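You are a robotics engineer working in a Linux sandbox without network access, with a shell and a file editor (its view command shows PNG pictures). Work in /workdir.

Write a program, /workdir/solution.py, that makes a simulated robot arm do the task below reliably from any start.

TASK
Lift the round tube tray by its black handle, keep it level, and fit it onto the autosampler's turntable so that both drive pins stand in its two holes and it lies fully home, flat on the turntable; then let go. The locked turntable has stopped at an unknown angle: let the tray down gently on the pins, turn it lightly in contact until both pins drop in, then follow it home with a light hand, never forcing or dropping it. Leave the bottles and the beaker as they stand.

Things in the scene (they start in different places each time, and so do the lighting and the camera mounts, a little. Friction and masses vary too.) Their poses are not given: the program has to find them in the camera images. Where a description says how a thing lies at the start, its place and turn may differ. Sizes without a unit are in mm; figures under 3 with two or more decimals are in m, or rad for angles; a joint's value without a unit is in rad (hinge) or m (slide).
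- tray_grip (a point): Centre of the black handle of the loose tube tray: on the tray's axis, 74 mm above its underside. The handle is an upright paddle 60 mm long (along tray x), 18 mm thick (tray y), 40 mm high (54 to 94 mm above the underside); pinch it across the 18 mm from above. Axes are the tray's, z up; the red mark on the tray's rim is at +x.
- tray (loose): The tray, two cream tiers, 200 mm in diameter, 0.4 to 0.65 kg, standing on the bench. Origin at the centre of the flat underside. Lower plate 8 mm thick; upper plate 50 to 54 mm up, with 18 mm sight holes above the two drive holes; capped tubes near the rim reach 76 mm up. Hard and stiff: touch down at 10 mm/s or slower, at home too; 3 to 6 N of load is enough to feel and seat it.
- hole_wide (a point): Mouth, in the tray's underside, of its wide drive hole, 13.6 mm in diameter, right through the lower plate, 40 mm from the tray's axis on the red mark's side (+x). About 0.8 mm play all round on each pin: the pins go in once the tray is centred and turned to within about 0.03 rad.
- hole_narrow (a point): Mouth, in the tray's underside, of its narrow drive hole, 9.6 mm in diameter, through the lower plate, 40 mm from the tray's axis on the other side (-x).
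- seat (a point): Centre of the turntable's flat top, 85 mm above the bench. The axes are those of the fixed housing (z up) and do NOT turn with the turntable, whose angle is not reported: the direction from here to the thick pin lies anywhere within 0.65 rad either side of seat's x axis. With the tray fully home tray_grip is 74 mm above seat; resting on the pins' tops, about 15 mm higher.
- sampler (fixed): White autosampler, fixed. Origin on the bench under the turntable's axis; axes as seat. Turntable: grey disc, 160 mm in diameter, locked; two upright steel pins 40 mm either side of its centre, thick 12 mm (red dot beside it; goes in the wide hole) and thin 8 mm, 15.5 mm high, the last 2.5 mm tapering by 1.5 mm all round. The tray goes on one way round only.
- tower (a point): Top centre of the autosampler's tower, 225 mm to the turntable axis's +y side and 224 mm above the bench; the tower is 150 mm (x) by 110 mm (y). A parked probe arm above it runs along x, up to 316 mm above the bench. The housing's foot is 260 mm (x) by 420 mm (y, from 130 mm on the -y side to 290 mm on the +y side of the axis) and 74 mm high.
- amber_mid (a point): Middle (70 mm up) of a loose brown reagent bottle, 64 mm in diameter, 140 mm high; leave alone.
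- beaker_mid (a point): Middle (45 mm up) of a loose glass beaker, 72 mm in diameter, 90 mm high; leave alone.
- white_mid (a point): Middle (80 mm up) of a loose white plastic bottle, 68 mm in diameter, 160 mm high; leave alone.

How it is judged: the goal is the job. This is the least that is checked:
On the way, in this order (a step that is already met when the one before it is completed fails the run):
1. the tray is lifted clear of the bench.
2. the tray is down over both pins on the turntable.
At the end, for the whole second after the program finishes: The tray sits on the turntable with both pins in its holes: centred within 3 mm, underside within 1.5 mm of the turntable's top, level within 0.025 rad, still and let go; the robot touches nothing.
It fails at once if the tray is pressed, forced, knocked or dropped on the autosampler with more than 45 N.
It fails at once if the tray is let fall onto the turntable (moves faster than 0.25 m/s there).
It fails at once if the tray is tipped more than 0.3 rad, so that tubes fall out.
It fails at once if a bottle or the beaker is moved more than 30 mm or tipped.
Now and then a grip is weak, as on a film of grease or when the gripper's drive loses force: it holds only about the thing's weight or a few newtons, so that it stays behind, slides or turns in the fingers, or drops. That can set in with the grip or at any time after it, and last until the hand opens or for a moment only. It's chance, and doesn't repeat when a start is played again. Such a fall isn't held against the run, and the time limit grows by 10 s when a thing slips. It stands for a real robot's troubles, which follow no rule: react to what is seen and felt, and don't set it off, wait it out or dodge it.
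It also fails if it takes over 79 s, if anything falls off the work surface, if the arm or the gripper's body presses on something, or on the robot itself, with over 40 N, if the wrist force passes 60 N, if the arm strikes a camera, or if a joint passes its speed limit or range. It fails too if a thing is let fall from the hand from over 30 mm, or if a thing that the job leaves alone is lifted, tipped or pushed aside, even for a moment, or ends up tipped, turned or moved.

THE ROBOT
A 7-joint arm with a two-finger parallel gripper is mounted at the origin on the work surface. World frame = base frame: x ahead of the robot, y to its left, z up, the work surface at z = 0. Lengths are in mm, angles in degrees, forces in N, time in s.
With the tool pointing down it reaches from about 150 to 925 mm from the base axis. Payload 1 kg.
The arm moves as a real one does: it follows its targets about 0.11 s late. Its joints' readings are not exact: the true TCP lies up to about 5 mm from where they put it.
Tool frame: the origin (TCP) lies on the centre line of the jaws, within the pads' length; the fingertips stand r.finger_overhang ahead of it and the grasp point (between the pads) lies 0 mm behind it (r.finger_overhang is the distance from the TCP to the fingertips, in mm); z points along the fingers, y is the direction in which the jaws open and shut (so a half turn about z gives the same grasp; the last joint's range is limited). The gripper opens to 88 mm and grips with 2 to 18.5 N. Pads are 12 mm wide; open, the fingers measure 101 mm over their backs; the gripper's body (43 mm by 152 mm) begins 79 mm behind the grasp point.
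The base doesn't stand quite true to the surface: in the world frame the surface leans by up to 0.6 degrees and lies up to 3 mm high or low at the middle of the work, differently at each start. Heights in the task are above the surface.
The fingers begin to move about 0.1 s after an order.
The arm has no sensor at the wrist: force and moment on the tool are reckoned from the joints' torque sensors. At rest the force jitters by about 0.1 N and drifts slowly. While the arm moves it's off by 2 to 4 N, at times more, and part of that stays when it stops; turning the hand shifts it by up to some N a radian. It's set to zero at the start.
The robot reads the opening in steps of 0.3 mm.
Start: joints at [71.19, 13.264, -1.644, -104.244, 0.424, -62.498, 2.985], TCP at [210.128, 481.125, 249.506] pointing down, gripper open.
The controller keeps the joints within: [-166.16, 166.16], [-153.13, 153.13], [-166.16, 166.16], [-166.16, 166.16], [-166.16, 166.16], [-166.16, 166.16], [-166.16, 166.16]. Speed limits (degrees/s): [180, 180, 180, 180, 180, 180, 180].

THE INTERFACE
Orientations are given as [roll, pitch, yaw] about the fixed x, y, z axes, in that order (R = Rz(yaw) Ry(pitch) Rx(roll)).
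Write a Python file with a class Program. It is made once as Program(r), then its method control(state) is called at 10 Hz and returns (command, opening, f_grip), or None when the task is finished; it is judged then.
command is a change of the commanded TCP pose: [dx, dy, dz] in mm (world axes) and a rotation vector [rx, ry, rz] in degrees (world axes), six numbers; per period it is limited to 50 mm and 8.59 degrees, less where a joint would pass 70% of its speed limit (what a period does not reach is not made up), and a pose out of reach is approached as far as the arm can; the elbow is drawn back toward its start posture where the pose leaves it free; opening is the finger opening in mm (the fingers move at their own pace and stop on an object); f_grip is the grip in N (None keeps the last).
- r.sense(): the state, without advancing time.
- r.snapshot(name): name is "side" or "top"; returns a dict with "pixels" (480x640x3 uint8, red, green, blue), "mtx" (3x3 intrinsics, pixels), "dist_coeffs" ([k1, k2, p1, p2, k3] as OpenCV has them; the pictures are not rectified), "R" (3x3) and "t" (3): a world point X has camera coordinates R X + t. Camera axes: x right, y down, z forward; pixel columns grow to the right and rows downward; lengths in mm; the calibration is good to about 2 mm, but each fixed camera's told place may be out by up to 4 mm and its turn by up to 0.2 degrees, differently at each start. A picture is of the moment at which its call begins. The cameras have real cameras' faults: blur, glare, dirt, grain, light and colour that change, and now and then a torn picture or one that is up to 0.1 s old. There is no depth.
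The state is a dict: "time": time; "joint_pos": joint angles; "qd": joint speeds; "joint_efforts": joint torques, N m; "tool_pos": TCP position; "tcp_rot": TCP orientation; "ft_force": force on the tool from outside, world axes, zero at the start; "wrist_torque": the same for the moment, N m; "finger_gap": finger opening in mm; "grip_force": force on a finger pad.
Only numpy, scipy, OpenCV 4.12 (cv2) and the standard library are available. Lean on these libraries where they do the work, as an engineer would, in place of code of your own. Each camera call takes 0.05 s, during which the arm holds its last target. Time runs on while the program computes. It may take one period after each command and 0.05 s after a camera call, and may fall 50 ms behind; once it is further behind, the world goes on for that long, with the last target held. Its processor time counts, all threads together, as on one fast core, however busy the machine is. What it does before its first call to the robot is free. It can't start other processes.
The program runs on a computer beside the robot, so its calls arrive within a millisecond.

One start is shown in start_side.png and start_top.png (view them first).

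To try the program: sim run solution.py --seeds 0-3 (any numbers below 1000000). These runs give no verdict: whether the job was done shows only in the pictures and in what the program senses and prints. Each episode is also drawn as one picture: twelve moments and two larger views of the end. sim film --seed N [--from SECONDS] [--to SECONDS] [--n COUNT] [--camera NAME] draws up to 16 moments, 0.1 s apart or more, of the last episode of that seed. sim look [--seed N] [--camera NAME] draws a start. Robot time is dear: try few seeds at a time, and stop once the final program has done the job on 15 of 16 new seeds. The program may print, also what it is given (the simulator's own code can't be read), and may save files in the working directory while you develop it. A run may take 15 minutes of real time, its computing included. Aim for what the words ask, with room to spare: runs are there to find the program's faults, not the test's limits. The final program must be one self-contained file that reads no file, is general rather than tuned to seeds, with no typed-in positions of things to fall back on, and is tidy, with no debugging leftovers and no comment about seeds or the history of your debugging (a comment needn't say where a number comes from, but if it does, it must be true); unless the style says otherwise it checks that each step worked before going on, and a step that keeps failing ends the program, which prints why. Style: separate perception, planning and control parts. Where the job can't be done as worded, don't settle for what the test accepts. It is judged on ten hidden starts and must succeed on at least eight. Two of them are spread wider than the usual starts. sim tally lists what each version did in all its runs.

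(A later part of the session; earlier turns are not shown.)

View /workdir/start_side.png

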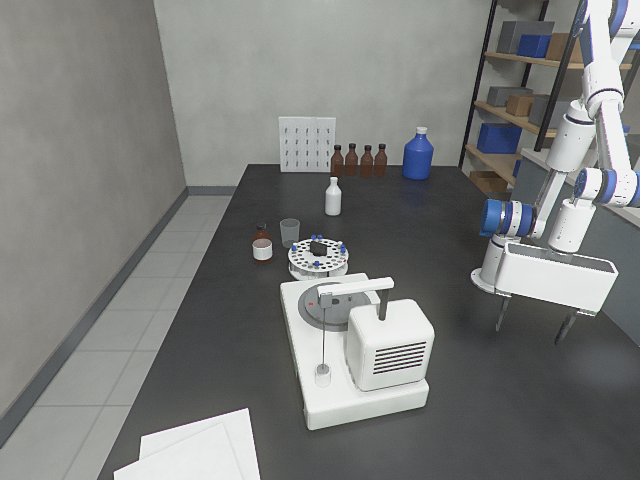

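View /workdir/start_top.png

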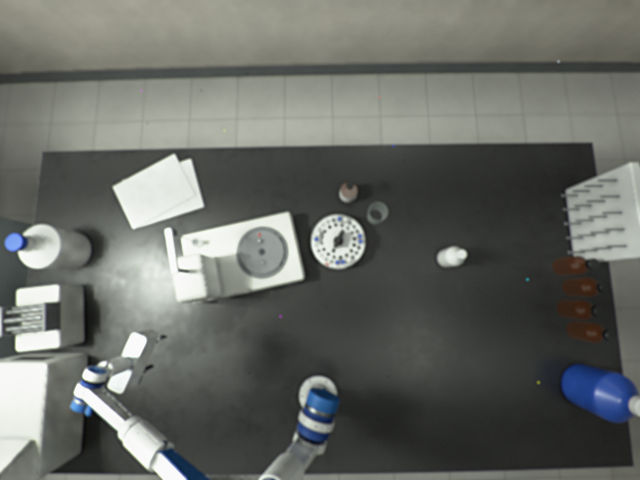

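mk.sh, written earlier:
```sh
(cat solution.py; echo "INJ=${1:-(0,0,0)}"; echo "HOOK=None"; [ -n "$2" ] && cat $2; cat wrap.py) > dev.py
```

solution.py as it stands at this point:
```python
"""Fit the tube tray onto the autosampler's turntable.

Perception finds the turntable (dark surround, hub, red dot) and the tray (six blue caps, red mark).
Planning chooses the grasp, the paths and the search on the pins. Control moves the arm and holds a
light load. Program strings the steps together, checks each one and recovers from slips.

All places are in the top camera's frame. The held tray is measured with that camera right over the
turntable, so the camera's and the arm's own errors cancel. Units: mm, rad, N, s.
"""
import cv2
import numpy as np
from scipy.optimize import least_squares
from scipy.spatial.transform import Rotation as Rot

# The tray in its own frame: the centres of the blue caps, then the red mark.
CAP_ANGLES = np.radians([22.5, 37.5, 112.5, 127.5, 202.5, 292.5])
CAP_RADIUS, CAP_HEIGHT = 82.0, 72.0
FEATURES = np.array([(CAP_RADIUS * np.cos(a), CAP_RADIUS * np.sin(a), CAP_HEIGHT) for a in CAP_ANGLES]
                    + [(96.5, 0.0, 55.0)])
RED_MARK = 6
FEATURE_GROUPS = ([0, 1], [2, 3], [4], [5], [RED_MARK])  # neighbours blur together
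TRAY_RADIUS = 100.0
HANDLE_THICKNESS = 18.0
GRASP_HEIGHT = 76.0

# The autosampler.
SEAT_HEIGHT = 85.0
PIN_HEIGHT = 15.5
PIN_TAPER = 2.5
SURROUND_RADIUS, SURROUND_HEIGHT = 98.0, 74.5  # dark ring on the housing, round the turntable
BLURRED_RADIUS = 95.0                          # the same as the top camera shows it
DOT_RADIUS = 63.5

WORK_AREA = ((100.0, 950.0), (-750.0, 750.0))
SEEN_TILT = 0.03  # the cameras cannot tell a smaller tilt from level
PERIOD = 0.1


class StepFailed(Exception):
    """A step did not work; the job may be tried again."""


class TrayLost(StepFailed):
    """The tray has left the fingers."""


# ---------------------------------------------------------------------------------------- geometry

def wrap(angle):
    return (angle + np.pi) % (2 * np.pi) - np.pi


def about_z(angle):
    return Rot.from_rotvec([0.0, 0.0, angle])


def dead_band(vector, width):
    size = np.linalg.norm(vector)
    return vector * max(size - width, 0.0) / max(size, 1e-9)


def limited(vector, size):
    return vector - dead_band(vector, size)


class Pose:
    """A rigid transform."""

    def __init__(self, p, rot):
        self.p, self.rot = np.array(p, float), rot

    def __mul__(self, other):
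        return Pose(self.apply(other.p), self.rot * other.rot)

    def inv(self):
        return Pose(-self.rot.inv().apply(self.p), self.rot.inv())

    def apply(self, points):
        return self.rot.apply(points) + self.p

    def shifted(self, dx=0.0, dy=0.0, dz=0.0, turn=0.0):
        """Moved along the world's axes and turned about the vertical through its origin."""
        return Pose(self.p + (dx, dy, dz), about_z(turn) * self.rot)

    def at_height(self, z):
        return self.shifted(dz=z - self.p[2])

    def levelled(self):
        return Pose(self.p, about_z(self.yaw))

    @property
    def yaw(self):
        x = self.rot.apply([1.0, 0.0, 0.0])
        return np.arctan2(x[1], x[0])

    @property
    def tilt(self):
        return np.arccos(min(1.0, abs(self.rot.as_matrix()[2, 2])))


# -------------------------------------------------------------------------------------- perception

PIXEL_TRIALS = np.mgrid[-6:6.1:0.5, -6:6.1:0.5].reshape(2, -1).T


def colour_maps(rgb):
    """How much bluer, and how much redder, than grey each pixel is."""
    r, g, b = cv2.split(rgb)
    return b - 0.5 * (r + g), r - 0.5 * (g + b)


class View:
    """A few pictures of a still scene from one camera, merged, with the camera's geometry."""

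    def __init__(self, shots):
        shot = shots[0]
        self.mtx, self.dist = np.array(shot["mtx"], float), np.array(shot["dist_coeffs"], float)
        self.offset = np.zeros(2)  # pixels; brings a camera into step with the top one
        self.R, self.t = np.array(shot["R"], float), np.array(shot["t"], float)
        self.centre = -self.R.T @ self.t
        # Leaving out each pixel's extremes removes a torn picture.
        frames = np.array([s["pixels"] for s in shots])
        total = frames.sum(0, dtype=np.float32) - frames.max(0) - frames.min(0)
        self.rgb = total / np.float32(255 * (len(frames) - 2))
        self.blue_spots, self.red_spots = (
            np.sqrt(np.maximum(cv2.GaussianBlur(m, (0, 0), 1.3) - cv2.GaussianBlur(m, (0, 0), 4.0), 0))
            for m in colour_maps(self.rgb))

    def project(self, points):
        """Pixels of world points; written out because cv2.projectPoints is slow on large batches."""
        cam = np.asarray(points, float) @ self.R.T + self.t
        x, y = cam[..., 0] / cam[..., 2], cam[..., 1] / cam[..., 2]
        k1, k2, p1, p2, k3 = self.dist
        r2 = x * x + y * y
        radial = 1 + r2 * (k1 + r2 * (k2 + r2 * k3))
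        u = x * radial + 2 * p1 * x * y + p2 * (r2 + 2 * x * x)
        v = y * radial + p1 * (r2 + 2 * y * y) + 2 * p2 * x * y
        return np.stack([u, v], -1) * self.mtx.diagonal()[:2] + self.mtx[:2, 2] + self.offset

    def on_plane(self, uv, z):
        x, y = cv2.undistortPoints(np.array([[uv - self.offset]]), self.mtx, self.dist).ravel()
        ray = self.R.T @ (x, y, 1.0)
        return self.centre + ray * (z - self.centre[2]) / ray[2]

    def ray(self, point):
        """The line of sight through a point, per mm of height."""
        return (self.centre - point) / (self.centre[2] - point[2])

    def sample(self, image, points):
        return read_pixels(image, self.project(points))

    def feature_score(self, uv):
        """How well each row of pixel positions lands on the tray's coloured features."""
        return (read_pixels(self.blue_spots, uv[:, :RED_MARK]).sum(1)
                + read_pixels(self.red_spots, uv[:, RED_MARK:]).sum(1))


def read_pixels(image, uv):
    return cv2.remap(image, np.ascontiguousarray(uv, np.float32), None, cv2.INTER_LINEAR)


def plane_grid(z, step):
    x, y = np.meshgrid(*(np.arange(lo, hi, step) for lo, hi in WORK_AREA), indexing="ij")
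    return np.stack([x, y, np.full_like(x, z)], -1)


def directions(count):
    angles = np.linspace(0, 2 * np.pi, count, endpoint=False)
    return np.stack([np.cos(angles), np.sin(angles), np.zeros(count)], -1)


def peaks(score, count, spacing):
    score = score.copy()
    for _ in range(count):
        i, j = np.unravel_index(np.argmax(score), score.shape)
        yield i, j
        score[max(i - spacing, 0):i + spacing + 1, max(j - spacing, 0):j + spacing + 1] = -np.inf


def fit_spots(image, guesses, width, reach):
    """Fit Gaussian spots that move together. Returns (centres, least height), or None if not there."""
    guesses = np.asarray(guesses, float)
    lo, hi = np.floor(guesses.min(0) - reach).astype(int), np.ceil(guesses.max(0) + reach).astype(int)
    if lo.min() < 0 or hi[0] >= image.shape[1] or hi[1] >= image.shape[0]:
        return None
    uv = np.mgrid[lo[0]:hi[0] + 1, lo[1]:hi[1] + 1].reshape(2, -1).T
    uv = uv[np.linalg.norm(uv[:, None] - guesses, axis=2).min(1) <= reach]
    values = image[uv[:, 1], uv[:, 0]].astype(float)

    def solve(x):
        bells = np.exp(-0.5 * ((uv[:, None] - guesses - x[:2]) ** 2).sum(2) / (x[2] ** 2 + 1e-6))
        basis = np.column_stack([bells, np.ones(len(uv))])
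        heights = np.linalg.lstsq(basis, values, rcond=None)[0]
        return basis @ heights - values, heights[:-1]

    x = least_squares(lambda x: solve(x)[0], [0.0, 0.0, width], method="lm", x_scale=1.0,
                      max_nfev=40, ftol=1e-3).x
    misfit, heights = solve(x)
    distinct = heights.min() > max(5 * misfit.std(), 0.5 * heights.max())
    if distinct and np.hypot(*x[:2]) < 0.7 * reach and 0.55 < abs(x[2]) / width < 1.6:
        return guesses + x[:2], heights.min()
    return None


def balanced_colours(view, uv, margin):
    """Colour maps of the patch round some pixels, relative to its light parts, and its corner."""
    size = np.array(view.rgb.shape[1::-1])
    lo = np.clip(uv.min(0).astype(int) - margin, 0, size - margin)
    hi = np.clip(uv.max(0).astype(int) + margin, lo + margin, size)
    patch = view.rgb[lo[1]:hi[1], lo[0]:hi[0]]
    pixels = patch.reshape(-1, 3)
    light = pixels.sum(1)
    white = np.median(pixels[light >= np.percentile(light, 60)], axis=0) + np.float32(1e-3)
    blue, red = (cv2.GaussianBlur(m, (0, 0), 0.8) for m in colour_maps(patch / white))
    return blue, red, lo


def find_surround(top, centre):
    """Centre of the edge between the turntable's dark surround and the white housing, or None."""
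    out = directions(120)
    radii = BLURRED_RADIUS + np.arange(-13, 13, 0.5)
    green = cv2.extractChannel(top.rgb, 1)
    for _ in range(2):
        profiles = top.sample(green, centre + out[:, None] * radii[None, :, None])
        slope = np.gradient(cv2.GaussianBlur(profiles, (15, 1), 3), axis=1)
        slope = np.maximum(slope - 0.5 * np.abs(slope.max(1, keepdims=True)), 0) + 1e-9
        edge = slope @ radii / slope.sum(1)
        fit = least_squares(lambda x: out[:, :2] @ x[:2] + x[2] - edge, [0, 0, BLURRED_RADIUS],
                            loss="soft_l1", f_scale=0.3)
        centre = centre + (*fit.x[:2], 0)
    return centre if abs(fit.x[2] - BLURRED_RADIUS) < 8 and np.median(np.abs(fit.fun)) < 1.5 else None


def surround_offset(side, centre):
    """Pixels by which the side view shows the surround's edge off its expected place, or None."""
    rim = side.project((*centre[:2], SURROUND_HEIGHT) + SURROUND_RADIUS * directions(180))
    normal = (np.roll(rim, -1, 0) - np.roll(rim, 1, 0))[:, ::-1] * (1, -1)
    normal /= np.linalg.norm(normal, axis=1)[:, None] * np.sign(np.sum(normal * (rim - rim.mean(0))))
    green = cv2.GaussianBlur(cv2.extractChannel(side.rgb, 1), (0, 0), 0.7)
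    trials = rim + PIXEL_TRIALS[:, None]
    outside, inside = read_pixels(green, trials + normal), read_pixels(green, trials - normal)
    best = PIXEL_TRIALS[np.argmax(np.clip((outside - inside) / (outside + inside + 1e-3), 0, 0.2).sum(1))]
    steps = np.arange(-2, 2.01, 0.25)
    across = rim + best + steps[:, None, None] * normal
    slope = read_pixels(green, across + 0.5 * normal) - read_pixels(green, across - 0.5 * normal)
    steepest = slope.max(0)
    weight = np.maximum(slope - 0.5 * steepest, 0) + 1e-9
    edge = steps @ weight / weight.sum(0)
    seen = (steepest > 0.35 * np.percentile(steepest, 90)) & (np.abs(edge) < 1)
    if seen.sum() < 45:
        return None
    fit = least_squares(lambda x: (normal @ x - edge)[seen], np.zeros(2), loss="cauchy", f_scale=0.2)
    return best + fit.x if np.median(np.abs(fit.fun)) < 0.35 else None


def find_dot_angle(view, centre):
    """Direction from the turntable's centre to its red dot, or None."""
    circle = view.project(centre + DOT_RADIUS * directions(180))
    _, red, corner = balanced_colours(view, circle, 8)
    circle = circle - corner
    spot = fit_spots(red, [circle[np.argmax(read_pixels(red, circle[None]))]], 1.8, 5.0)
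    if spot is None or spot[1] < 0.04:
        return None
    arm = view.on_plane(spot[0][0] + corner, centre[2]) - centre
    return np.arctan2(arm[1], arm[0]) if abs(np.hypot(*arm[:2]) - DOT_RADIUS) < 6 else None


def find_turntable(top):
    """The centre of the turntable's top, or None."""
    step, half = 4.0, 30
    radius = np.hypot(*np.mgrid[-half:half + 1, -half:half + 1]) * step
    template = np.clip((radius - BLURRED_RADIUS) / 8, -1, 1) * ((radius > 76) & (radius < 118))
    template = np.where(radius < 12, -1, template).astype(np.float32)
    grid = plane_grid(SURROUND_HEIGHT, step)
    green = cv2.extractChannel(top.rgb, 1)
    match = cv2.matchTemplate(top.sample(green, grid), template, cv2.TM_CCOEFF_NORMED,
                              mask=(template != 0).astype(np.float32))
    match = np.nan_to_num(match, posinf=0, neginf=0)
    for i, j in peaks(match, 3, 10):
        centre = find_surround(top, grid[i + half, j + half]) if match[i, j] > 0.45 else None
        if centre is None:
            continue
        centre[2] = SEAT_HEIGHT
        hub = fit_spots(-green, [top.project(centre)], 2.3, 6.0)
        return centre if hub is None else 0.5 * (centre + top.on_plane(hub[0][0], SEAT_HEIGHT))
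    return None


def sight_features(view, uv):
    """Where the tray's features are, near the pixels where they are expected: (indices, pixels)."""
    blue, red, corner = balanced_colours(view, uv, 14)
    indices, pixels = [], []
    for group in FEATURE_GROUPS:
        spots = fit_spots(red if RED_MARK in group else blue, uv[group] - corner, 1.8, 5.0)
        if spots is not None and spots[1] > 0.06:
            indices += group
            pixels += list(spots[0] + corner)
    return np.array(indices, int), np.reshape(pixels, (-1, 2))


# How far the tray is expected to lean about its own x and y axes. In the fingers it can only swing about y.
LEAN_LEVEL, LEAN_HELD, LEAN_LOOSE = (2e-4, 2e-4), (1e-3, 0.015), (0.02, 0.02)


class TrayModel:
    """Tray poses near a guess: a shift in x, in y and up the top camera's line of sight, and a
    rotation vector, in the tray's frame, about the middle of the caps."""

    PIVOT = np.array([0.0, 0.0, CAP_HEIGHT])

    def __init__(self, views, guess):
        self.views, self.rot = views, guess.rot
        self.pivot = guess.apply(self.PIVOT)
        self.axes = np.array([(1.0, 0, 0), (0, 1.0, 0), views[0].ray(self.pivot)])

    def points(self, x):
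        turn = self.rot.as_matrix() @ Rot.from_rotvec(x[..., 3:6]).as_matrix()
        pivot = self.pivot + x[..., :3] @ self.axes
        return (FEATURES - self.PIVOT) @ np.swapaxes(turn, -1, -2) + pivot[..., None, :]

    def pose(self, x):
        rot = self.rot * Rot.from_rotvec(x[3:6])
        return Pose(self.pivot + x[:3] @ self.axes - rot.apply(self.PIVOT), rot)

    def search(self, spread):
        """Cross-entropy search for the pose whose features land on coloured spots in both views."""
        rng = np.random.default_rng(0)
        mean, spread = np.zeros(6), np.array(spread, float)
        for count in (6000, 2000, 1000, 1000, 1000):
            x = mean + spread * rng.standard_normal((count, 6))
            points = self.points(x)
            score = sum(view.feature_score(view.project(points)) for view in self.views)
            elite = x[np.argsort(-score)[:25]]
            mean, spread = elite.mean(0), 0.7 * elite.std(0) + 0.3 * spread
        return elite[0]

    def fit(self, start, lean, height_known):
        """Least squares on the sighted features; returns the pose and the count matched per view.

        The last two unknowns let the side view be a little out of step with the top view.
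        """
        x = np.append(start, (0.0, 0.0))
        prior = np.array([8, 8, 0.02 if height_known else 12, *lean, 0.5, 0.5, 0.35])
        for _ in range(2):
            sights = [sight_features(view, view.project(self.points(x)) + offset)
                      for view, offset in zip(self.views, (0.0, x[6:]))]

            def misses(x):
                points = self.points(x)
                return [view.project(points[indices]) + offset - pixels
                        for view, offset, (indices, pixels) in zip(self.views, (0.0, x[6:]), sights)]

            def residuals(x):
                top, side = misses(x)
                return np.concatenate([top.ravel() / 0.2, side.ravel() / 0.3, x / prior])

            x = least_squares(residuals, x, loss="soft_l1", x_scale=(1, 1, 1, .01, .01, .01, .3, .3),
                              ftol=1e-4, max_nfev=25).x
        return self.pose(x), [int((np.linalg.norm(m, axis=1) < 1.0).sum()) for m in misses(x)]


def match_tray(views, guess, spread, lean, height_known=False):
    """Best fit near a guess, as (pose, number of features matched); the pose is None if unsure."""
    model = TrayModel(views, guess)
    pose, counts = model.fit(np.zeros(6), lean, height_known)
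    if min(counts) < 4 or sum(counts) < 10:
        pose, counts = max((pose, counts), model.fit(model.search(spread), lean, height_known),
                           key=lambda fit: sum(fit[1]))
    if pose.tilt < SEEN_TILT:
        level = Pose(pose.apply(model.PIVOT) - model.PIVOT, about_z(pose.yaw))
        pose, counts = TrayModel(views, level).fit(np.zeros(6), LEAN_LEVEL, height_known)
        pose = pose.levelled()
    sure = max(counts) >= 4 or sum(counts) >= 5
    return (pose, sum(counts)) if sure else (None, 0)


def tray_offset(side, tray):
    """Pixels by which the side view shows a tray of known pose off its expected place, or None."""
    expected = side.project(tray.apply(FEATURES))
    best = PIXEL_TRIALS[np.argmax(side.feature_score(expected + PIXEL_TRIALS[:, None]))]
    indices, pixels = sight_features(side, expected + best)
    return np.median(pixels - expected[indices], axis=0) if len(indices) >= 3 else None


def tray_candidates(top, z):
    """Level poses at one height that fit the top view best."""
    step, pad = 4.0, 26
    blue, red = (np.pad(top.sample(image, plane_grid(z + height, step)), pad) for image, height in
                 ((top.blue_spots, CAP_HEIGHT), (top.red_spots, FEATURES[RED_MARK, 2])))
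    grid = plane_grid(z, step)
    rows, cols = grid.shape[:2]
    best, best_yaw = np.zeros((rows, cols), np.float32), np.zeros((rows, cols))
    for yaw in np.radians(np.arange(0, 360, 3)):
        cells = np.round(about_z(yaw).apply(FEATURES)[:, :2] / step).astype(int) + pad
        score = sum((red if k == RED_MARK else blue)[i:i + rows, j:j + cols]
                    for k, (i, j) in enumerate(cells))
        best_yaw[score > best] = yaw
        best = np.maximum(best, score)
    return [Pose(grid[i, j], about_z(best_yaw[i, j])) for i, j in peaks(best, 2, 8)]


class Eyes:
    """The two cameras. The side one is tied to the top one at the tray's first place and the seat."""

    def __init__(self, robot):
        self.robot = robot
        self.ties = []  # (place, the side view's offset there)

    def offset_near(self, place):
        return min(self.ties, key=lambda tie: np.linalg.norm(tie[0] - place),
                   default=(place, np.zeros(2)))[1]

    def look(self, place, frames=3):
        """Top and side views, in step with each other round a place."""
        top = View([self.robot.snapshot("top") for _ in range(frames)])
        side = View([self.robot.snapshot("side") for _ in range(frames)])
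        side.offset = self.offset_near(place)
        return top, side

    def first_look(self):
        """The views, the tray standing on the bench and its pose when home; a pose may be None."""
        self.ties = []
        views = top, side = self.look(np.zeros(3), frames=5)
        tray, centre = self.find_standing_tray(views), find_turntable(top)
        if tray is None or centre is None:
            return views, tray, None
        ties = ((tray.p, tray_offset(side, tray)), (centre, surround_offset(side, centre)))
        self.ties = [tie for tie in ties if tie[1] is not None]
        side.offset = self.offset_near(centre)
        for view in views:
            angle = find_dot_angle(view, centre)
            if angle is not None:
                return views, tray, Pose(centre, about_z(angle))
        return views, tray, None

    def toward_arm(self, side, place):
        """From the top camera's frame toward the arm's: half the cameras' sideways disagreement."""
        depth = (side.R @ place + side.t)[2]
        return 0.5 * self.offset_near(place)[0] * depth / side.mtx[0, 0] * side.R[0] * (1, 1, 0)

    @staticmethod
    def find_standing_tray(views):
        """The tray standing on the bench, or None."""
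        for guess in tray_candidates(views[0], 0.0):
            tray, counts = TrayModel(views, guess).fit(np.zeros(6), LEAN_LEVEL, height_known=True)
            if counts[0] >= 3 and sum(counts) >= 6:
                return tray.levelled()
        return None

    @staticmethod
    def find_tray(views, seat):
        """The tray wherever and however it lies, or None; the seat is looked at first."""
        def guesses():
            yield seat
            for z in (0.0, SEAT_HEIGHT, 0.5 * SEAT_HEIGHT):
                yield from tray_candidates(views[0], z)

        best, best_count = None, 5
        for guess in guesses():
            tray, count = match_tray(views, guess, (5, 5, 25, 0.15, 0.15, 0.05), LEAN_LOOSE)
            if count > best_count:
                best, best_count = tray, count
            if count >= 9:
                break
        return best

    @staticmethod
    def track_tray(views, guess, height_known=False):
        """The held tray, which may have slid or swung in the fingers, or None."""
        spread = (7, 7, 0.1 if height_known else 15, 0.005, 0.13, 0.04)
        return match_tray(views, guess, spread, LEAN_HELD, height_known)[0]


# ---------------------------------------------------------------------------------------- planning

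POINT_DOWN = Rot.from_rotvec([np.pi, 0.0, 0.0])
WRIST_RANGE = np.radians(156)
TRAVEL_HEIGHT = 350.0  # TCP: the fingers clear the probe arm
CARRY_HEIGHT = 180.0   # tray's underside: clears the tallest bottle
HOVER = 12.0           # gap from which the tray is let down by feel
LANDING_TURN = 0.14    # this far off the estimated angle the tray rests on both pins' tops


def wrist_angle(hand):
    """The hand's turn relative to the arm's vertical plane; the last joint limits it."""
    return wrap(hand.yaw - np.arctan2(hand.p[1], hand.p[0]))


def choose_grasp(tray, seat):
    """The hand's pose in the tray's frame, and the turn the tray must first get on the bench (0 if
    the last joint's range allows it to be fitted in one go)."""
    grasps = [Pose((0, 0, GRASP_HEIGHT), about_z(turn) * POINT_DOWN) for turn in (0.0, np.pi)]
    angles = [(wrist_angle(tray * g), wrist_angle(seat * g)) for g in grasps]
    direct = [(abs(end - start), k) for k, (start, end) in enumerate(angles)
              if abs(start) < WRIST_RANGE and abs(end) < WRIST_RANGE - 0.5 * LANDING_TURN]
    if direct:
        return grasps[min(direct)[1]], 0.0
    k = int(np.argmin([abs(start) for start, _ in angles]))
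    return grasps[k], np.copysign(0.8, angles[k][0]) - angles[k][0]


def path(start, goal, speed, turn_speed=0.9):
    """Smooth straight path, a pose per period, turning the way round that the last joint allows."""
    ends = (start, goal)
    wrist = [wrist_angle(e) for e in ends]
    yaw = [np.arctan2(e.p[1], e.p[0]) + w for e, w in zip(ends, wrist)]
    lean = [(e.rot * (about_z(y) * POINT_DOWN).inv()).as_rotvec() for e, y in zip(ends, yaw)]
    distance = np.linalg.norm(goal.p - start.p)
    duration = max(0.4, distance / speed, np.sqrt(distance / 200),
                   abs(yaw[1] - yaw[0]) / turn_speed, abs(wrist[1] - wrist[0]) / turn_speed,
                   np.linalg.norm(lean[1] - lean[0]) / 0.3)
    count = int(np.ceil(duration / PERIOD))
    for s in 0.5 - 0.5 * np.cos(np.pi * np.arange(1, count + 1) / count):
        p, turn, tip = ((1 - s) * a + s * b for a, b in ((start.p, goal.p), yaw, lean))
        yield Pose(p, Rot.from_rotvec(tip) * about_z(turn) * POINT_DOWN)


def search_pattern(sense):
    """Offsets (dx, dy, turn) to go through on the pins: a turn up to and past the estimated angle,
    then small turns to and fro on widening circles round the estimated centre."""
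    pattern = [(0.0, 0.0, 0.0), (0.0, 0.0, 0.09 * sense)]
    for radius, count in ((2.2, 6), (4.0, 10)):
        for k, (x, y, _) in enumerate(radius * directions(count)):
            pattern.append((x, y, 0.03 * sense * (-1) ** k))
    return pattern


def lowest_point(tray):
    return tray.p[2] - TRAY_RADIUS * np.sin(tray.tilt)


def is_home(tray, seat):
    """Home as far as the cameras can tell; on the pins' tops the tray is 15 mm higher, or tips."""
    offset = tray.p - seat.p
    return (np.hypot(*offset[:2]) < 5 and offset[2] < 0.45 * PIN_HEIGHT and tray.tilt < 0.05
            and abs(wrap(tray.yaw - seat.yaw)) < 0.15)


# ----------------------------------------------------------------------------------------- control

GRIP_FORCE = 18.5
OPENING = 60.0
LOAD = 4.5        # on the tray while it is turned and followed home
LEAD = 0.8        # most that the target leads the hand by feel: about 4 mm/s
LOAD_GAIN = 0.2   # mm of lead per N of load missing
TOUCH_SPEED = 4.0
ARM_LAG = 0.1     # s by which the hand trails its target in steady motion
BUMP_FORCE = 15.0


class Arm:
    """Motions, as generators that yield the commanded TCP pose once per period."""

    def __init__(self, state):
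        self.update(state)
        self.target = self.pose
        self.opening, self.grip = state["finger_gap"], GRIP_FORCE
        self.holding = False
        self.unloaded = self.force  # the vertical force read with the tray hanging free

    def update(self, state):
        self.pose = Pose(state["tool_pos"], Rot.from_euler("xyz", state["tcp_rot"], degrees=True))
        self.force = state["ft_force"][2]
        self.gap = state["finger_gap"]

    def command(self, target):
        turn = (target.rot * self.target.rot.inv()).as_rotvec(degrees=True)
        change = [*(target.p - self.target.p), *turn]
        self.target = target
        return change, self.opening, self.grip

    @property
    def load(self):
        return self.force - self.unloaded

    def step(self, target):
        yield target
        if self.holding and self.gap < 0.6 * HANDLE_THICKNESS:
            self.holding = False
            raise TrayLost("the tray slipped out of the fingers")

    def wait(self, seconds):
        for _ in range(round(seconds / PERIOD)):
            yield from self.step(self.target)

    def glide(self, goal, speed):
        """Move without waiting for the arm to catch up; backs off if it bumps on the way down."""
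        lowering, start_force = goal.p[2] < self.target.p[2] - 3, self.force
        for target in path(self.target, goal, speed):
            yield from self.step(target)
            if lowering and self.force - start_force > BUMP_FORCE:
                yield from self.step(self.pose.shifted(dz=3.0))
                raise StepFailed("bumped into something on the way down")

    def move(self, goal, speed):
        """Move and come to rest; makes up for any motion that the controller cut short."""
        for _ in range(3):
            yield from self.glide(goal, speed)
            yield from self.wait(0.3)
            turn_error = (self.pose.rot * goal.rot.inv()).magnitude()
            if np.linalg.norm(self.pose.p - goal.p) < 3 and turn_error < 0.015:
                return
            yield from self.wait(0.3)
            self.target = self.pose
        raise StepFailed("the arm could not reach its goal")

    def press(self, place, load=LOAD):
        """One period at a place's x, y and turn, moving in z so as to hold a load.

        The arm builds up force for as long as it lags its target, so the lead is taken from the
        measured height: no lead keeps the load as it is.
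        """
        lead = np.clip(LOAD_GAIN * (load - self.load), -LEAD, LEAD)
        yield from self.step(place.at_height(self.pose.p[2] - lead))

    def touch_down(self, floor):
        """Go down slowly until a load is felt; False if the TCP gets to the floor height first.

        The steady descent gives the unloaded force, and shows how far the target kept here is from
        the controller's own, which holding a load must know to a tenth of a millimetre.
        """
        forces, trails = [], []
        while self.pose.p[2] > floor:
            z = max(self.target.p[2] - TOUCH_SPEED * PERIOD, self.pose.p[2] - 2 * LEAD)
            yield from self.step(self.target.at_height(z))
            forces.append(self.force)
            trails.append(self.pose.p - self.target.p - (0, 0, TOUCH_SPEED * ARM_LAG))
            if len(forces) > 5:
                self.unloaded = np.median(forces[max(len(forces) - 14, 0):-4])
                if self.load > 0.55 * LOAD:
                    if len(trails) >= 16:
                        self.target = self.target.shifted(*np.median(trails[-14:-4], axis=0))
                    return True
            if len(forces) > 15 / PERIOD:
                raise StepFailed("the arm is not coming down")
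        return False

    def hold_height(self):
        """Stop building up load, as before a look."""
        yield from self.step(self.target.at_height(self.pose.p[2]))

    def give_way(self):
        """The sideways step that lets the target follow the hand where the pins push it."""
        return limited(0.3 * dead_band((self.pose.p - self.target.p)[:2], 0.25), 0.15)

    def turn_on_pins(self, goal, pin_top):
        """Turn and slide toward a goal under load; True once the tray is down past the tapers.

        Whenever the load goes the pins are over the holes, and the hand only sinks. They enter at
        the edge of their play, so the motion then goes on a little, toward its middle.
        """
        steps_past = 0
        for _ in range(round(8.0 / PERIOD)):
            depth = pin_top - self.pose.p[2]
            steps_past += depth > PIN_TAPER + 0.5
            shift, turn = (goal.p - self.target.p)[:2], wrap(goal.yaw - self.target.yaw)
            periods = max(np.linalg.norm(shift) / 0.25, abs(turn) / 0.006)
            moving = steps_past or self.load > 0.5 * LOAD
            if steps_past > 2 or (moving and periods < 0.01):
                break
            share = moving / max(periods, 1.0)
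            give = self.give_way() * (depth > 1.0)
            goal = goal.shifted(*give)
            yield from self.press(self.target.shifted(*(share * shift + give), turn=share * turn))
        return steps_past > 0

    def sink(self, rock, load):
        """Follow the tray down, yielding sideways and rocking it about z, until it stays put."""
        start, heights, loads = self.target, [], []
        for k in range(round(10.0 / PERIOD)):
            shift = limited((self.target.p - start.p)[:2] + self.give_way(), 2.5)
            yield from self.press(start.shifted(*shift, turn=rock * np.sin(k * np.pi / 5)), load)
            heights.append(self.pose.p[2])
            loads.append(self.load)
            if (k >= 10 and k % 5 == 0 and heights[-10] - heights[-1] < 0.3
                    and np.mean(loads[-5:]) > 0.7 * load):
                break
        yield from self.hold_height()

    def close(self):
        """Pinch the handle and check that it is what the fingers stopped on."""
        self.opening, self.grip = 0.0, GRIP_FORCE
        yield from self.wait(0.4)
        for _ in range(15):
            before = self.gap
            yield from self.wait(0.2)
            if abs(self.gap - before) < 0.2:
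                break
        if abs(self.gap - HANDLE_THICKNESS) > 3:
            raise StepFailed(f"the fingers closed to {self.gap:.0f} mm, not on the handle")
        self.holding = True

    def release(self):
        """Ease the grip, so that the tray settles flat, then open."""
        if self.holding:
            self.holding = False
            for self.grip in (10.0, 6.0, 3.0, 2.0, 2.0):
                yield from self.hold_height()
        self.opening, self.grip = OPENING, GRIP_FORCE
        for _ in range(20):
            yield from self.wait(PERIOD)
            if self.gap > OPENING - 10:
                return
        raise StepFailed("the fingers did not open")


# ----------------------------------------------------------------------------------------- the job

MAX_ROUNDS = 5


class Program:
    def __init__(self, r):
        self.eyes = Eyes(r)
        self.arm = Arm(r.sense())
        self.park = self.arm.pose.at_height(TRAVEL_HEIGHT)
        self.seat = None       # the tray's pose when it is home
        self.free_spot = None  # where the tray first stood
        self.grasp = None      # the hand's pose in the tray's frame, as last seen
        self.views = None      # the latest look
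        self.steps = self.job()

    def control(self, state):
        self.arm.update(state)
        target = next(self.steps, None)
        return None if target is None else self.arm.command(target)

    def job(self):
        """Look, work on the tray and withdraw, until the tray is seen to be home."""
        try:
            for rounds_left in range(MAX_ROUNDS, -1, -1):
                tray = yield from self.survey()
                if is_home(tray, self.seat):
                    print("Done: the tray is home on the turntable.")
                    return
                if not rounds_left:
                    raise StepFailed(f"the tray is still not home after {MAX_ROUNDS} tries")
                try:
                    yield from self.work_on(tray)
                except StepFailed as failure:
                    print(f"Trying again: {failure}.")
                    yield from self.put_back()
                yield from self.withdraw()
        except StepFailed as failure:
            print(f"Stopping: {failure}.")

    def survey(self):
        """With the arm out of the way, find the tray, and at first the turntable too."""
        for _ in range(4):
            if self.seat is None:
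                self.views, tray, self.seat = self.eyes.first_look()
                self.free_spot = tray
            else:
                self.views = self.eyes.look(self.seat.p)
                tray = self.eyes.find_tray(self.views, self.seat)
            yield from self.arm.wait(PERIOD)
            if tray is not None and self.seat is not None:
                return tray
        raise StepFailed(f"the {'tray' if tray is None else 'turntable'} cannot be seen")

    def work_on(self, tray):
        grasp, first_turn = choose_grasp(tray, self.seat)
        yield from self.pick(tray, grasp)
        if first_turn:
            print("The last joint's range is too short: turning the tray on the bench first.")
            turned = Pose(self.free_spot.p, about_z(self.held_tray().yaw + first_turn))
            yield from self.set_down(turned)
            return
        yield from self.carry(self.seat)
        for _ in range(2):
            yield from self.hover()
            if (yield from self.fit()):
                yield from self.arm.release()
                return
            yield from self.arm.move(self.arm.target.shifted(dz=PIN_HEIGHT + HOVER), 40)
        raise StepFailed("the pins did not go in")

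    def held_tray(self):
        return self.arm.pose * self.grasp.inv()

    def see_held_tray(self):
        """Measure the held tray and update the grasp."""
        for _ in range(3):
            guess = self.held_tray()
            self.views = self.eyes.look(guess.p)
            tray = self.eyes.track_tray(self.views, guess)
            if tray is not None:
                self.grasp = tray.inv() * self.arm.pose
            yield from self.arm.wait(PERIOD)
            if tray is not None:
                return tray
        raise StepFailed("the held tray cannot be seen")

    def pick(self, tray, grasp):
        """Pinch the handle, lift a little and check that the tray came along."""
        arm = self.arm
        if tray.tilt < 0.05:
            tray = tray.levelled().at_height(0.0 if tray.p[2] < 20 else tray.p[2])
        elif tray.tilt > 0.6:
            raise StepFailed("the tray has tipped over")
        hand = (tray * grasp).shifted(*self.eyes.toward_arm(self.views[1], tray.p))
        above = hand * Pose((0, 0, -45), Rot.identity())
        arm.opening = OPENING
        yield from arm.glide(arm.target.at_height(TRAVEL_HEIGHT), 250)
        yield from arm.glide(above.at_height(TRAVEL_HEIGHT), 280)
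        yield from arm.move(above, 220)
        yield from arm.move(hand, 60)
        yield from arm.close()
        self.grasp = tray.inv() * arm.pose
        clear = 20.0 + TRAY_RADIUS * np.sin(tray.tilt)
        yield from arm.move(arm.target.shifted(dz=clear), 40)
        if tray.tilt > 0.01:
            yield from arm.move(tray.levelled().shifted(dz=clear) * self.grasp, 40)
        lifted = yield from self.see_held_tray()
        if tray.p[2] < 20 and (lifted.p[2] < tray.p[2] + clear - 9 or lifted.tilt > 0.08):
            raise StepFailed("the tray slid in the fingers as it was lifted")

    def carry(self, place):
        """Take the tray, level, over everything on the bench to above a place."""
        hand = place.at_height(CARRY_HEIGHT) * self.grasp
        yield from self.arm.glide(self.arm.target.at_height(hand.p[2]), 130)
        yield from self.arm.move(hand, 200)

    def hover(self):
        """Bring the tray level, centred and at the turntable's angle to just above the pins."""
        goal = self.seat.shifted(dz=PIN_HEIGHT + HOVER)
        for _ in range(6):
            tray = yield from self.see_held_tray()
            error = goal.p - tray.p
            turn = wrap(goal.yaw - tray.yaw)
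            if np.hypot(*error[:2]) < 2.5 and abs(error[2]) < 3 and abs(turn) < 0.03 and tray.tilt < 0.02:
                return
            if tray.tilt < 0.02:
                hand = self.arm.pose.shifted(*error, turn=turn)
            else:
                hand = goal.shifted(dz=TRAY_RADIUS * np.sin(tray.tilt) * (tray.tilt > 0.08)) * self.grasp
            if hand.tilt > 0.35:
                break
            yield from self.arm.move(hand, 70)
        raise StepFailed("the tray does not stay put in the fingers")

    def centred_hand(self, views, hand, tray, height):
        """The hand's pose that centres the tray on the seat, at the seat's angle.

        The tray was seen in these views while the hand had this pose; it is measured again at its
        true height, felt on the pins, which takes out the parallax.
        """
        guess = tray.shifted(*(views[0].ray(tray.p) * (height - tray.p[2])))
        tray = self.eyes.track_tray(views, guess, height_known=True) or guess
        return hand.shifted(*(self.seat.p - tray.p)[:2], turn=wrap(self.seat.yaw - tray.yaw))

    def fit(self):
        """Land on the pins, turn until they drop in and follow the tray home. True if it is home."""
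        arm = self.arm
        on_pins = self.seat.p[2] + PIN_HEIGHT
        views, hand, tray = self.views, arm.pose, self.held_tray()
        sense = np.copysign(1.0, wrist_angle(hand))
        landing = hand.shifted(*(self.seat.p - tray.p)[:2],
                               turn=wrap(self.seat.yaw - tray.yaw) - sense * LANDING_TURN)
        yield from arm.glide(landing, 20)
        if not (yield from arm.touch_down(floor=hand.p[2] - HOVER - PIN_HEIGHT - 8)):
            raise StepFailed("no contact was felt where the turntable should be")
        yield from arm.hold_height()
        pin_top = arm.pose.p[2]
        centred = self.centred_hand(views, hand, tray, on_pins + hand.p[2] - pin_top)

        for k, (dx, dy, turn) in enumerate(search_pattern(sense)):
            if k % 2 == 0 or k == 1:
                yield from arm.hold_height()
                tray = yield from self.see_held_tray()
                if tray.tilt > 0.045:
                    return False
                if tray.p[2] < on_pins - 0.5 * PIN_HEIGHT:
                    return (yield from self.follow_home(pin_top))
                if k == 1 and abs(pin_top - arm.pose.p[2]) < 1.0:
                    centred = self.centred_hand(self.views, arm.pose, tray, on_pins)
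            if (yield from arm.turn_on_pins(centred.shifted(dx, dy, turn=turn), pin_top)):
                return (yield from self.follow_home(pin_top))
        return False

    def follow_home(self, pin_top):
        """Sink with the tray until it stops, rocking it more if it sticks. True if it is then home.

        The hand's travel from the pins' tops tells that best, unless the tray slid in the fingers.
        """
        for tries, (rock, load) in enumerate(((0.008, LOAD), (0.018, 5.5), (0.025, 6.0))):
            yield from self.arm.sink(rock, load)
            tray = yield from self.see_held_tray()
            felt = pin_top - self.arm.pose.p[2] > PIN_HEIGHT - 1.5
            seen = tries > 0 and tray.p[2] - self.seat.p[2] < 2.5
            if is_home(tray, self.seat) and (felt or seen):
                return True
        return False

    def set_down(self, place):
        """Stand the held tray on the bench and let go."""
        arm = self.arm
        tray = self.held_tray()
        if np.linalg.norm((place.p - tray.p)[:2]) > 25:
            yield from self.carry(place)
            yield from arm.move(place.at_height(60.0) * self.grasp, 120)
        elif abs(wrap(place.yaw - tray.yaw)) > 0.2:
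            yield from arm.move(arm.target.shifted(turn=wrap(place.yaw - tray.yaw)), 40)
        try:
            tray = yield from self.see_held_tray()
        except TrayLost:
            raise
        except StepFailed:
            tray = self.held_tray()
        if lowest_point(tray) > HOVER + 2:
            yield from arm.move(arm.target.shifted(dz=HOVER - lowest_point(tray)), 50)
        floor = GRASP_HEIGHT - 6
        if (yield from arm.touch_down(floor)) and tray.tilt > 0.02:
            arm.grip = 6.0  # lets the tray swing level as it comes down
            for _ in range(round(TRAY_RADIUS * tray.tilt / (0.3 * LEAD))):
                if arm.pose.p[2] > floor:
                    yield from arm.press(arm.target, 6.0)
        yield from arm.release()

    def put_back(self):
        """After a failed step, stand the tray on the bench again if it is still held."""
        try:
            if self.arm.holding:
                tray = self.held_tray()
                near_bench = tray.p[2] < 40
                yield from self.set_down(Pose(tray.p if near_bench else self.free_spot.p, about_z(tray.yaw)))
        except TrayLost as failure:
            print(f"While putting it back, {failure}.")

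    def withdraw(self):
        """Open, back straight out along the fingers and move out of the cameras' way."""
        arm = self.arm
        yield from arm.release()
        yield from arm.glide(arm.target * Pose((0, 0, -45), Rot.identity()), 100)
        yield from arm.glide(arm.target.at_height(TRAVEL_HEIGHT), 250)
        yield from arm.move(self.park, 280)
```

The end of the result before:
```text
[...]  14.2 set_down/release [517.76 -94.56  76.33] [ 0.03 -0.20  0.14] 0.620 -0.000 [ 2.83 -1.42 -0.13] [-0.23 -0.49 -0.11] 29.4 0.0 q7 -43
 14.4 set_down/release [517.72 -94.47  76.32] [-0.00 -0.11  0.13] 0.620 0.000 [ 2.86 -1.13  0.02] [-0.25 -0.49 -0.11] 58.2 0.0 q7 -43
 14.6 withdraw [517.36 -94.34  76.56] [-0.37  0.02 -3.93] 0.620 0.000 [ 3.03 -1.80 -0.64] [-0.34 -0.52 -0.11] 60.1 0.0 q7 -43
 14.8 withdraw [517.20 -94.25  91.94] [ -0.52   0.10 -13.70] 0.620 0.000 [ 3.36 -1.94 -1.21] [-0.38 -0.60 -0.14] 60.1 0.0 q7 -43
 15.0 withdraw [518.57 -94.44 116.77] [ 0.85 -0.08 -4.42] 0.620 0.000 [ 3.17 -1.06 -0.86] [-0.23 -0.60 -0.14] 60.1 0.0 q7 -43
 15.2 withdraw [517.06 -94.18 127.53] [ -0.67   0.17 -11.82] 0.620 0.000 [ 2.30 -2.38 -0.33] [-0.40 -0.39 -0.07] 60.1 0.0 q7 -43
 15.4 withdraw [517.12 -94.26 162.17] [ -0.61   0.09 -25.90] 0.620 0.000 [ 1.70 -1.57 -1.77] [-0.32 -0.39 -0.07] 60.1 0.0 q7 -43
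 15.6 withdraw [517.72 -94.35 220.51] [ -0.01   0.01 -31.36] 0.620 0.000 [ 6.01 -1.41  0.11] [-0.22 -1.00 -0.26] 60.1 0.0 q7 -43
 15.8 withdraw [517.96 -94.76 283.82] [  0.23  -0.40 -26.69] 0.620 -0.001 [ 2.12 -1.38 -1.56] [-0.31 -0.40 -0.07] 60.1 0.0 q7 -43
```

```bash
cd /workdir; python3 - <<'E'
s=open('solution.py').read()
def rep(a,b):
    global s
    assert s.count(a)==1,(a,s.count(a)); s=s.replace(a,b)
def between(a,b,new):
    global s
    assert s.count(a)==1,a
    i=s.index(a); j=s.index(b,i); s=s[:i]+new+s[j:]
rep('''            z = max(self.target.p[2] - TOUCH_SPEED * PERIOD, self.pose.p[2] - 2 * LEAD)
            yield from self.step(self.target.at_height(z))
''','''            before = self.pose.p[2]
            z = max(self.target.p[2] - TOUCH_SPEED * PERIOD, before - 2 * LEAD)
            yield from self.step(self.target.at_height(z))
            stalled = before - self.pose.p[2] < 0.5 * TOUCH_SPEED * PERIOD
''')
rep("if self.load > 0.55 * LOAD:","if self.load > (0.5 if stalled else 1.3) * LOAD:")
rep('''        self.gap = state["finger_gap"]
''','''        self.gap, self.pad_force = state["finger_gap"], state["grip_force"]
''')
rep('''    def step(self, target):''','''    @property
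    def grip_is_weak(self):
        return self.pad_force < 0.5 * self.grip

    def step(self, target):''')
rep('''    def release(self):''','''    def regrip(self):
        """Take a fresh grip on a supported tray; the fingers stay close, so that it cannot tip."""
        self.holding, self.opening = False, HANDLE_THICKNESS + 8
        for _ in range(5):
            yield from self.hold_height()
        yield from self.close()

    def release(self):''')
rep('''        self.views = None      # the latest look
''','''        self.aim = None        # where the arm puts a point, less where the top camera puts it
        self.views = None      # the latest look
''')
rep('''                self.grasp = tray.inv() * self.arm.pose
''','''                self.grasp = tray.inv() * self.arm.pose
                across = tray.rot.apply([0.0, 1.0, 0.0])  # the fingers centre the handle this way
                self.aim = self.aim + across * (self.grasp.p[1] - self.aim @ across)
''')
rep('''        hand = (tray * grasp).shifted(*self.eyes.toward_arm(self.views[1], tray.p))
''','''        if self.aim is None:
            self.aim = self.eyes.toward_arm(self.views[1], tray.p)
        hand = (tray * grasp).shifted(*self.aim[:2])
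''')
between("        if tray.p[2] < 20 and (lifted","    def carry",'''        slid = lifted.p[2] < tray.p[2] + clear - 9 or lifted.tilt > 0.08
        if tray.p[2] < 20 and (slid or arm.grip_is_weak):
            raise StepFailed("the grip did not hold as the tray was lifted")

''')
rep('''        hand = place.at_height(CARRY_HEIGHT) * self.grasp
''','''        nearly_there = np.linalg.norm((place.p - self.held_tray().p)[:2]) < 50
        height = place.p[2] + PIN_HEIGHT + 2 * HOVER if nearly_there else CARRY_HEIGHT
        hand = place.at_height(height) * self.grasp
''')
rep('''            tray = yield from self.see_held_tray()
            error = goal.p - tray.p
''','''            tray = yield from self.see_held_tray()
            if is_home(tray, self.seat):  # it has slid down over the pins
                return
            error = goal.p - tray.p
''')
rep('''        true height, felt on the pins, which takes out the parallax.
        """
        guess = tray.shifted(*(views[0].ray(tray.p) * (height - tray.p[2])))
        tray = self.eyes.track_tray(views, guess, height_known=True) or guess
''','''        true height, felt on the pins, which takes out the parallax, unless it has slid meanwhile.
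        """
        if abs(height - tray.p[2]) < 6:
            guess = tray.shifted(*(views[0].ray(tray.p) * (height - tray.p[2])))
            tray = self.eyes.track_tray(views, guess, height_known=True) or guess
''')
rep("        yield from arm.glide(landing, 20)\n","        if not is_home(tray, self.seat):\n            yield from arm.glide(landing, 20)\n")
between("                yield from arm.hold_height()\n                tray = yield","            if (yield from arm.turn_on_pins",'''                yield from arm.hold_height()
                expected = self.held_tray()
                tray = yield from self.see_held_tray()
                if tray.p[2] < on_pins - 0.5 * PIN_HEIGHT and tray.tilt < 0.045:
                    return (yield from self.follow_home(pin_top))
                if arm.grip_is_weak or abs(wrap(tray.yaw - expected.yaw)) > 0.04:
                    print("The grip has slipped on the pins: taking a fresh one.")
                    yield from arm.regrip()
                    return False
                if tray.tilt > 0.045:
                    return False
                if k == 1 and abs(pin_top - arm.pose.p[2]) < 1.0:
                    centred = self.centred_hand(self.views, arm.pose, tray, on_pins)
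''')
rep('''        for _ in range(2):
            yield from self.hover()''','''        for _ in range(3):
            yield from self.hover()''')
rep('''            yield from self.arm.move(self.arm.target.shifted(dz=PIN_HEIGHT + HOVER), 40)
''','''            rise = max(self.seat.p[2] + PIN_HEIGHT + HOVER - lowest_point(self.held_tray()), HOVER)
            yield from self.arm.move(self.arm.target.shifted(dz=rise), 30)
''')
between("                near_bench = tray","        except TrayLost as",'''                yield from self.set_down(tray.levelled() if tray.p[2] < 40 else
                                         swung_to(tray, self.free_spot.p))
''')
rep('''def wrist_angle(hand):
    """The hand's turn relative to the arm's vertical plane; the last joint limits it."""
    return wrap(hand.yaw - np.arctan2(hand.p[1], hand.p[0]))
''','''def bearing(point):
    return np.arctan2(point[1], point[0])


def wrist_angle(hand):
    """The hand's turn relative to the arm's vertical plane; the last joint limits it."""
    return wrap(hand.yaw - bearing(hand.p))


def swung_to(tray, point):
    """The level pose at a point that the held tray gets to without turning the wrist."""
    return Pose(point, about_z(tray.yaw + bearing(point) - bearing(tray.p)))
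''')
rep("yaw = [np.arctan2(e.p[1], e.p[0]) + w","yaw = [bearing(e.p) + w")
open('solution.py','w').write(s)
E
cat > hk.sh <<'E'
# name seed tag delay duration force
cat > h_$1.py <<F
_h={}
def HOOK(s,st,c):
    if 't' not in _h and s.tag.startswith('$3'): _h['t']=st['time']+$4
    if 't' in _h and st['time']>=_h['t'] and not _h.get('over'):
        if c[1]>20 or st['time']>_h['t']+$5: _h['over']=1; return c
        if not _h.get('p'): _h['p']=1; print('  WEAK',st['time'],s.tag)
        return c[0],c[1],$6
    return c
F
bash mk.sh "(0,0,0)" h_$1.py; mv dev.py dev_$1.py; sim run dev_$1.py --seeds $2
E
bash hk.sh A 3 pick/close 0 99 2; bash hk.sh B 2 carry/move 0.3 99 2;  bash hk.sh C 4 fit/touch 0.3 99 2; bash hk.sh E 1 fit/turn 0.3 99 2
```

```text
seed 3: ran (55.39 s, 0.99 s of it while the program computed)
  peaks (forces smoothed over 0.04 s; joint_speed as a share of its limit): {'wrist_N': 6.92, 'joint_speed': 0.45}
  printed:
      ties [array([0.1 , 0.91]), array([-0.13,  0.66])]
      0.7 survey [ 504.21 -241.92   -0.  ] 2.10 seat [506.53 160.89  85.  ] -0.47 rel [  -2.32 -402.82  -85.  ] 2.567 tilt 0.000
      WEAK 6.7833 pick/close
      8.7 pick see [   0.73 -401.61  -84.65] 2.575 tilt 0.000 [ 0.65  3.38 95.57] z 96.2
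    Trying again: the grip did not hold as the tray was lifted.
      9.2 put_back/set_down see [   0.23 -401.53  -84.78] 2.571 tilt 0.000 [-0.11  2.79 96.  ] z 96.2
      22.3 survey [ 506.62 -240.64   -0.35] 2.10 seat [506.53 160.89  85.  ] -0.47 rel [   0.09 -401.54  -85.35] 2.573 tilt 0.000
      29.9 pick see [   0.16 -401.47  -64.3 ] 2.571 tilt 0.000 [-0.04  2.79 75.21] z 96.2
      36.1 hover see [ 2.4   3.55 93.31] 0.004 tilt 0.000 [-0.51 -1.59 76.91] z 255.2
      37.9 hover see [-0.84  0.04 25.75] -0.002 tilt 0.000 [-0.34 -1.63 78.26] z 189.4
      42.3 fit see [-0.04  0.35 14.02] -0.140 tilt 0.000 [ 0.4  -1.66 78.34] z 177.2
      48.2 fit/follow_home see [-0.11  1.06 -1.  ] -0.012 tilt 0.000 [-0.32 -1.71 77.63] z 161.6
      54.1 survey [506.39 161.89  84.28] -0.48 seat [506.53 160.89  85.  ] -0.47 rel [-0.14  1.   -0.72] -0.012 tilt 0.000
    Done: the tray is home on the turntable.
      log 11413 max|q7| 132
seed 3 drawn, picture: /workdir/pics/film_18_3.png
1 run
seed 2: ran (47.83 s, 0.53 s of it while the program computed)
  peaks (forces smoothed over 0.04 s; joint_speed as a share of its limit): {'wrist_N': 5.74, 'joint_speed': 0.44}
  printed:
      ties [array([-0.03,  1.45]), array([0.21, 0.49])]
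      0.7 survey [ 625.76 -281.97   -0.  ] 0.91 seat [527.43 169.5   85.  ] -0.07 rel [  98.33 -451.47  -85.  ] 0.984 tilt 0.000
      9.0 pick see [ 101.01 -453.74  -64.59] 0.986 tilt 0.000 [ 0.25  3.27 75.5 ] z 96.3
      WEAK 10.7167 carry/move
    Trying again: the tray slipped out of the fingers.
      16.3 survey [ 596.74 -205.07   -3.2 ] 1.22 seat [527.43 169.5   85.  ] -0.07 rel [  69.31 -374.57  -88.2 ] 1.291 tilt 0.000
      23.9 pick see [  70.57 -375.1   -64.51] 1.292 tilt 0.000 [ 1.09  4.39 75.34] z 96.2
      28.1 hover see [ 0.49  9.13 92.33] 0.002 tilt 0.000 [ 1.07 -4.83 78.22] z 255.4
      29.9 hover see [ 0.82 -0.32 27.57] -0.001 tilt 0.000 [ 0.71 -4.26 78.11] z 190.5
      34.2 fit see [ 0.29 -0.61 14.54] 0.140 tilt 0.000 [ 0.11 -3.71 78.64] z 178.2
      41.7 fit/follow_home see [ 0.47  0.26 -0.75] 0.008 tilt 0.000 [ 0.53 -4.63 78.64] z 162.9
      46.5 survey [527.87 169.58  84.37] -0.06 seat [527.43 169.5   85.  ] -0.07 rel [ 0.44  0.08 -0.63] 0.011 tilt 0.000
    Done: the tray is home on the turntable.
      log 15036 max|q7| 91
seed 2 drawn, picture: /workdir/pics/film_19_2.png
1 run
seed 4: ran (59.14 s, 1.44 s of it while the program computed)
  peaks (forces smoothed over 0.04 s; joint_speed as a share of its limit): {'wrist_N': 6.84, 'joint_speed': 0.3}
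  printed:
      ties [array([ 0.1 , -1.19]), array([ 0.58, -1.35])]
      0.7 survey [ 475.17 -184.7     0.  ] -2.81 seat [585.49 194.3   85.  ] -0.09 rel [-110.32 -379.    -85.  ] -2.721 tilt 0.000
      10.3 pick see [-112.47 -373.8   -64.38] -2.706 tilt 0.000 [-0.52  5.2  75.63] z 96.6
      15.4 hover see [ 3.41 10.47 96.49] -0.005 tilt 0.000 [-2.93 -5.42 74.54] z 256.0
      17.1 hover see [-1.02  0.41 27.22] -0.001 tilt 0.000 [-2.4  -5.09 74.73] z 187.3
      WEAK 17.85 fit/touch_down
      18.9 fit see [ 0.32  1.26 15.2 ] 0.130 tilt 0.000 [-2.91 -5.46 87.24] z 187.6
    The grip has slipped on the pins: taking a fresh one.
      21.1 hover see [-2.33  0.9  22.1 ] 0.108 tilt 0.104 [ 9.07 -5.84 94.14] z 202.1
      22.3 hover see [-0.74  0.93 38.8 ] -0.002 tilt 0.000 [ 9.88 -5.46 94.25] z 217.4
      23.5 hover see [ 0.57 -0.61 26.93] 0.005 tilt 0.000 [ 9.85 -5.79 94.45] z 206.4
      28.3 fit see [ 1.25 -1.86 14.91] 0.132 tilt 0.000 [ 8.7  -4.59 94.99] z 194.9
      33.2 fit/follow_home see [-1.59 -0.57 12.19] 0.043 tilt 0.118 [23.18 -5.56 90.11] z 189.4
      34.9 fit/follow_home see [-1.6  -0.96 11.9 ] 0.037 tilt 0.121 [23.52 -5.62 90.17] z 189.3
      36.6 fit/follow_home see [-1.46 -0.41 12.26] 0.041 tilt 0.122 [23.3  -5.84 89.86] z 189.3
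      38.3 hover see [ 2.28 -1.17 38.18] 0.057 tilt 0.171 [23.72 -5.4  90.39] z 216.4
      39.7 hover see [ 0.17  0.25 44.41] -0.004 tilt 0.000 [23.51 -5.46 90.77] z 219.9
      40.9 hover see [-0.08 -0.01 26.25] 0.008 tilt 0.000 [23.52 -5.88 91.31] z 202.4
      45.2 fit see [-0.53 -3.32 16.9 ] 0.138 tilt 0.000 [23.49 -5.65 89.68] z 191.5
      52.8 fit/follow_home see [-0.61 -0.86  1.74] 0.023 tilt 0.000 [23.88 -5.25 89.63] z 176.4
      57.8 survey [584.7  193.38  85.2 ] -0.06 seat [585.49 194.3   85.  ] -0.09 rel [-0.79 -0.91  0.2 ] 0.028 tilt 0.000
    Done: the tray is home on the turntable.
      log 18019 max|q7| 142
seed 4 drawn, picture: /workdir/pics/film_20_4.png
1 run
seed 1: ran (45.93 s, 0.33 s of it while the program computed)
  peaks (forces smoothed over 0.04 s; joint_speed as a share of its limit): {'wrist_N': 5.55, 'joint_speed': 0.22}
  printed:
      ties [array([-1.32, -0.78]), array([-2.03, -1.26])]
      0.7 survey [ 532.14 -168.58    0.  ] -1.27 seat [541.59 240.45  85.  ] -0.02 rel [  -9.46 -409.03  -85.  ] -1.250 tilt 0.000
      8.7 pick see [  -7.23 -408.46  -65.38] -1.248 tilt 0.000 [ 0.76  0.33 76.44] z 96.1
      12.8 hover see [ 4.59  7.76 95.6 ] 0.003 tilt 0.000 [-3.56 -7.93 75.88] z 256.5
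      14.5 hover see [-0.91  0.31 27.47] 0.000 tilt 0.000 [-3.1  -7.92 75.76] z 188.3
      18.9 fit see [ 0.57  1.58 15.12] 0.137 tilt 0.000 [-4.47 -8.85 75.5 ] z 175.6
      WEAK 19.175 fit/turn_on_pins
      21.9 fit see [ 1.95  2.   12.91] 0.081 tilt 0.039 [-3.25 -9.05 75.83] z 173.6
    The grip has slipped on the pins: taking a fresh one.
      24.4 hover see [ 0.11  1.08 28.79] 0.019 tilt 0.128 [ 5.66 -7.86 78.  ] z 192.0
      25.6 hover see [-0.87  0.41 40.38] 0.003 tilt 0.000 [ 6.36 -8.28 78.28] z 203.2
      26.8 hover see [ 0.09 -0.2  27.17] -0.001 tilt 0.000 [ 6.24 -8.1  77.92] z 189.9
      30.5 fit see [-0.12 -0.   16.91] 0.141 tilt 0.000 [ 5.38 -8.98 78.09] z 180.0
      39.9 fit/follow_home see [-0.35 -0.18  1.34] 0.018 tilt 0.000 [ 6.2  -8.43 78.93] z 165.2
      44.6 survey [541.51 240.28  85.05] -0.02 seat [541.59 240.45  85.  ] -0.02 rel [-0.08 -0.17  0.05] 0.004 tilt 0.000
    Done: the tray is home on the turntable.
      log 24219 max|q7| 57
seed 1 drawn, picture: /workdir/pics/film_21_1.png
1 run
```

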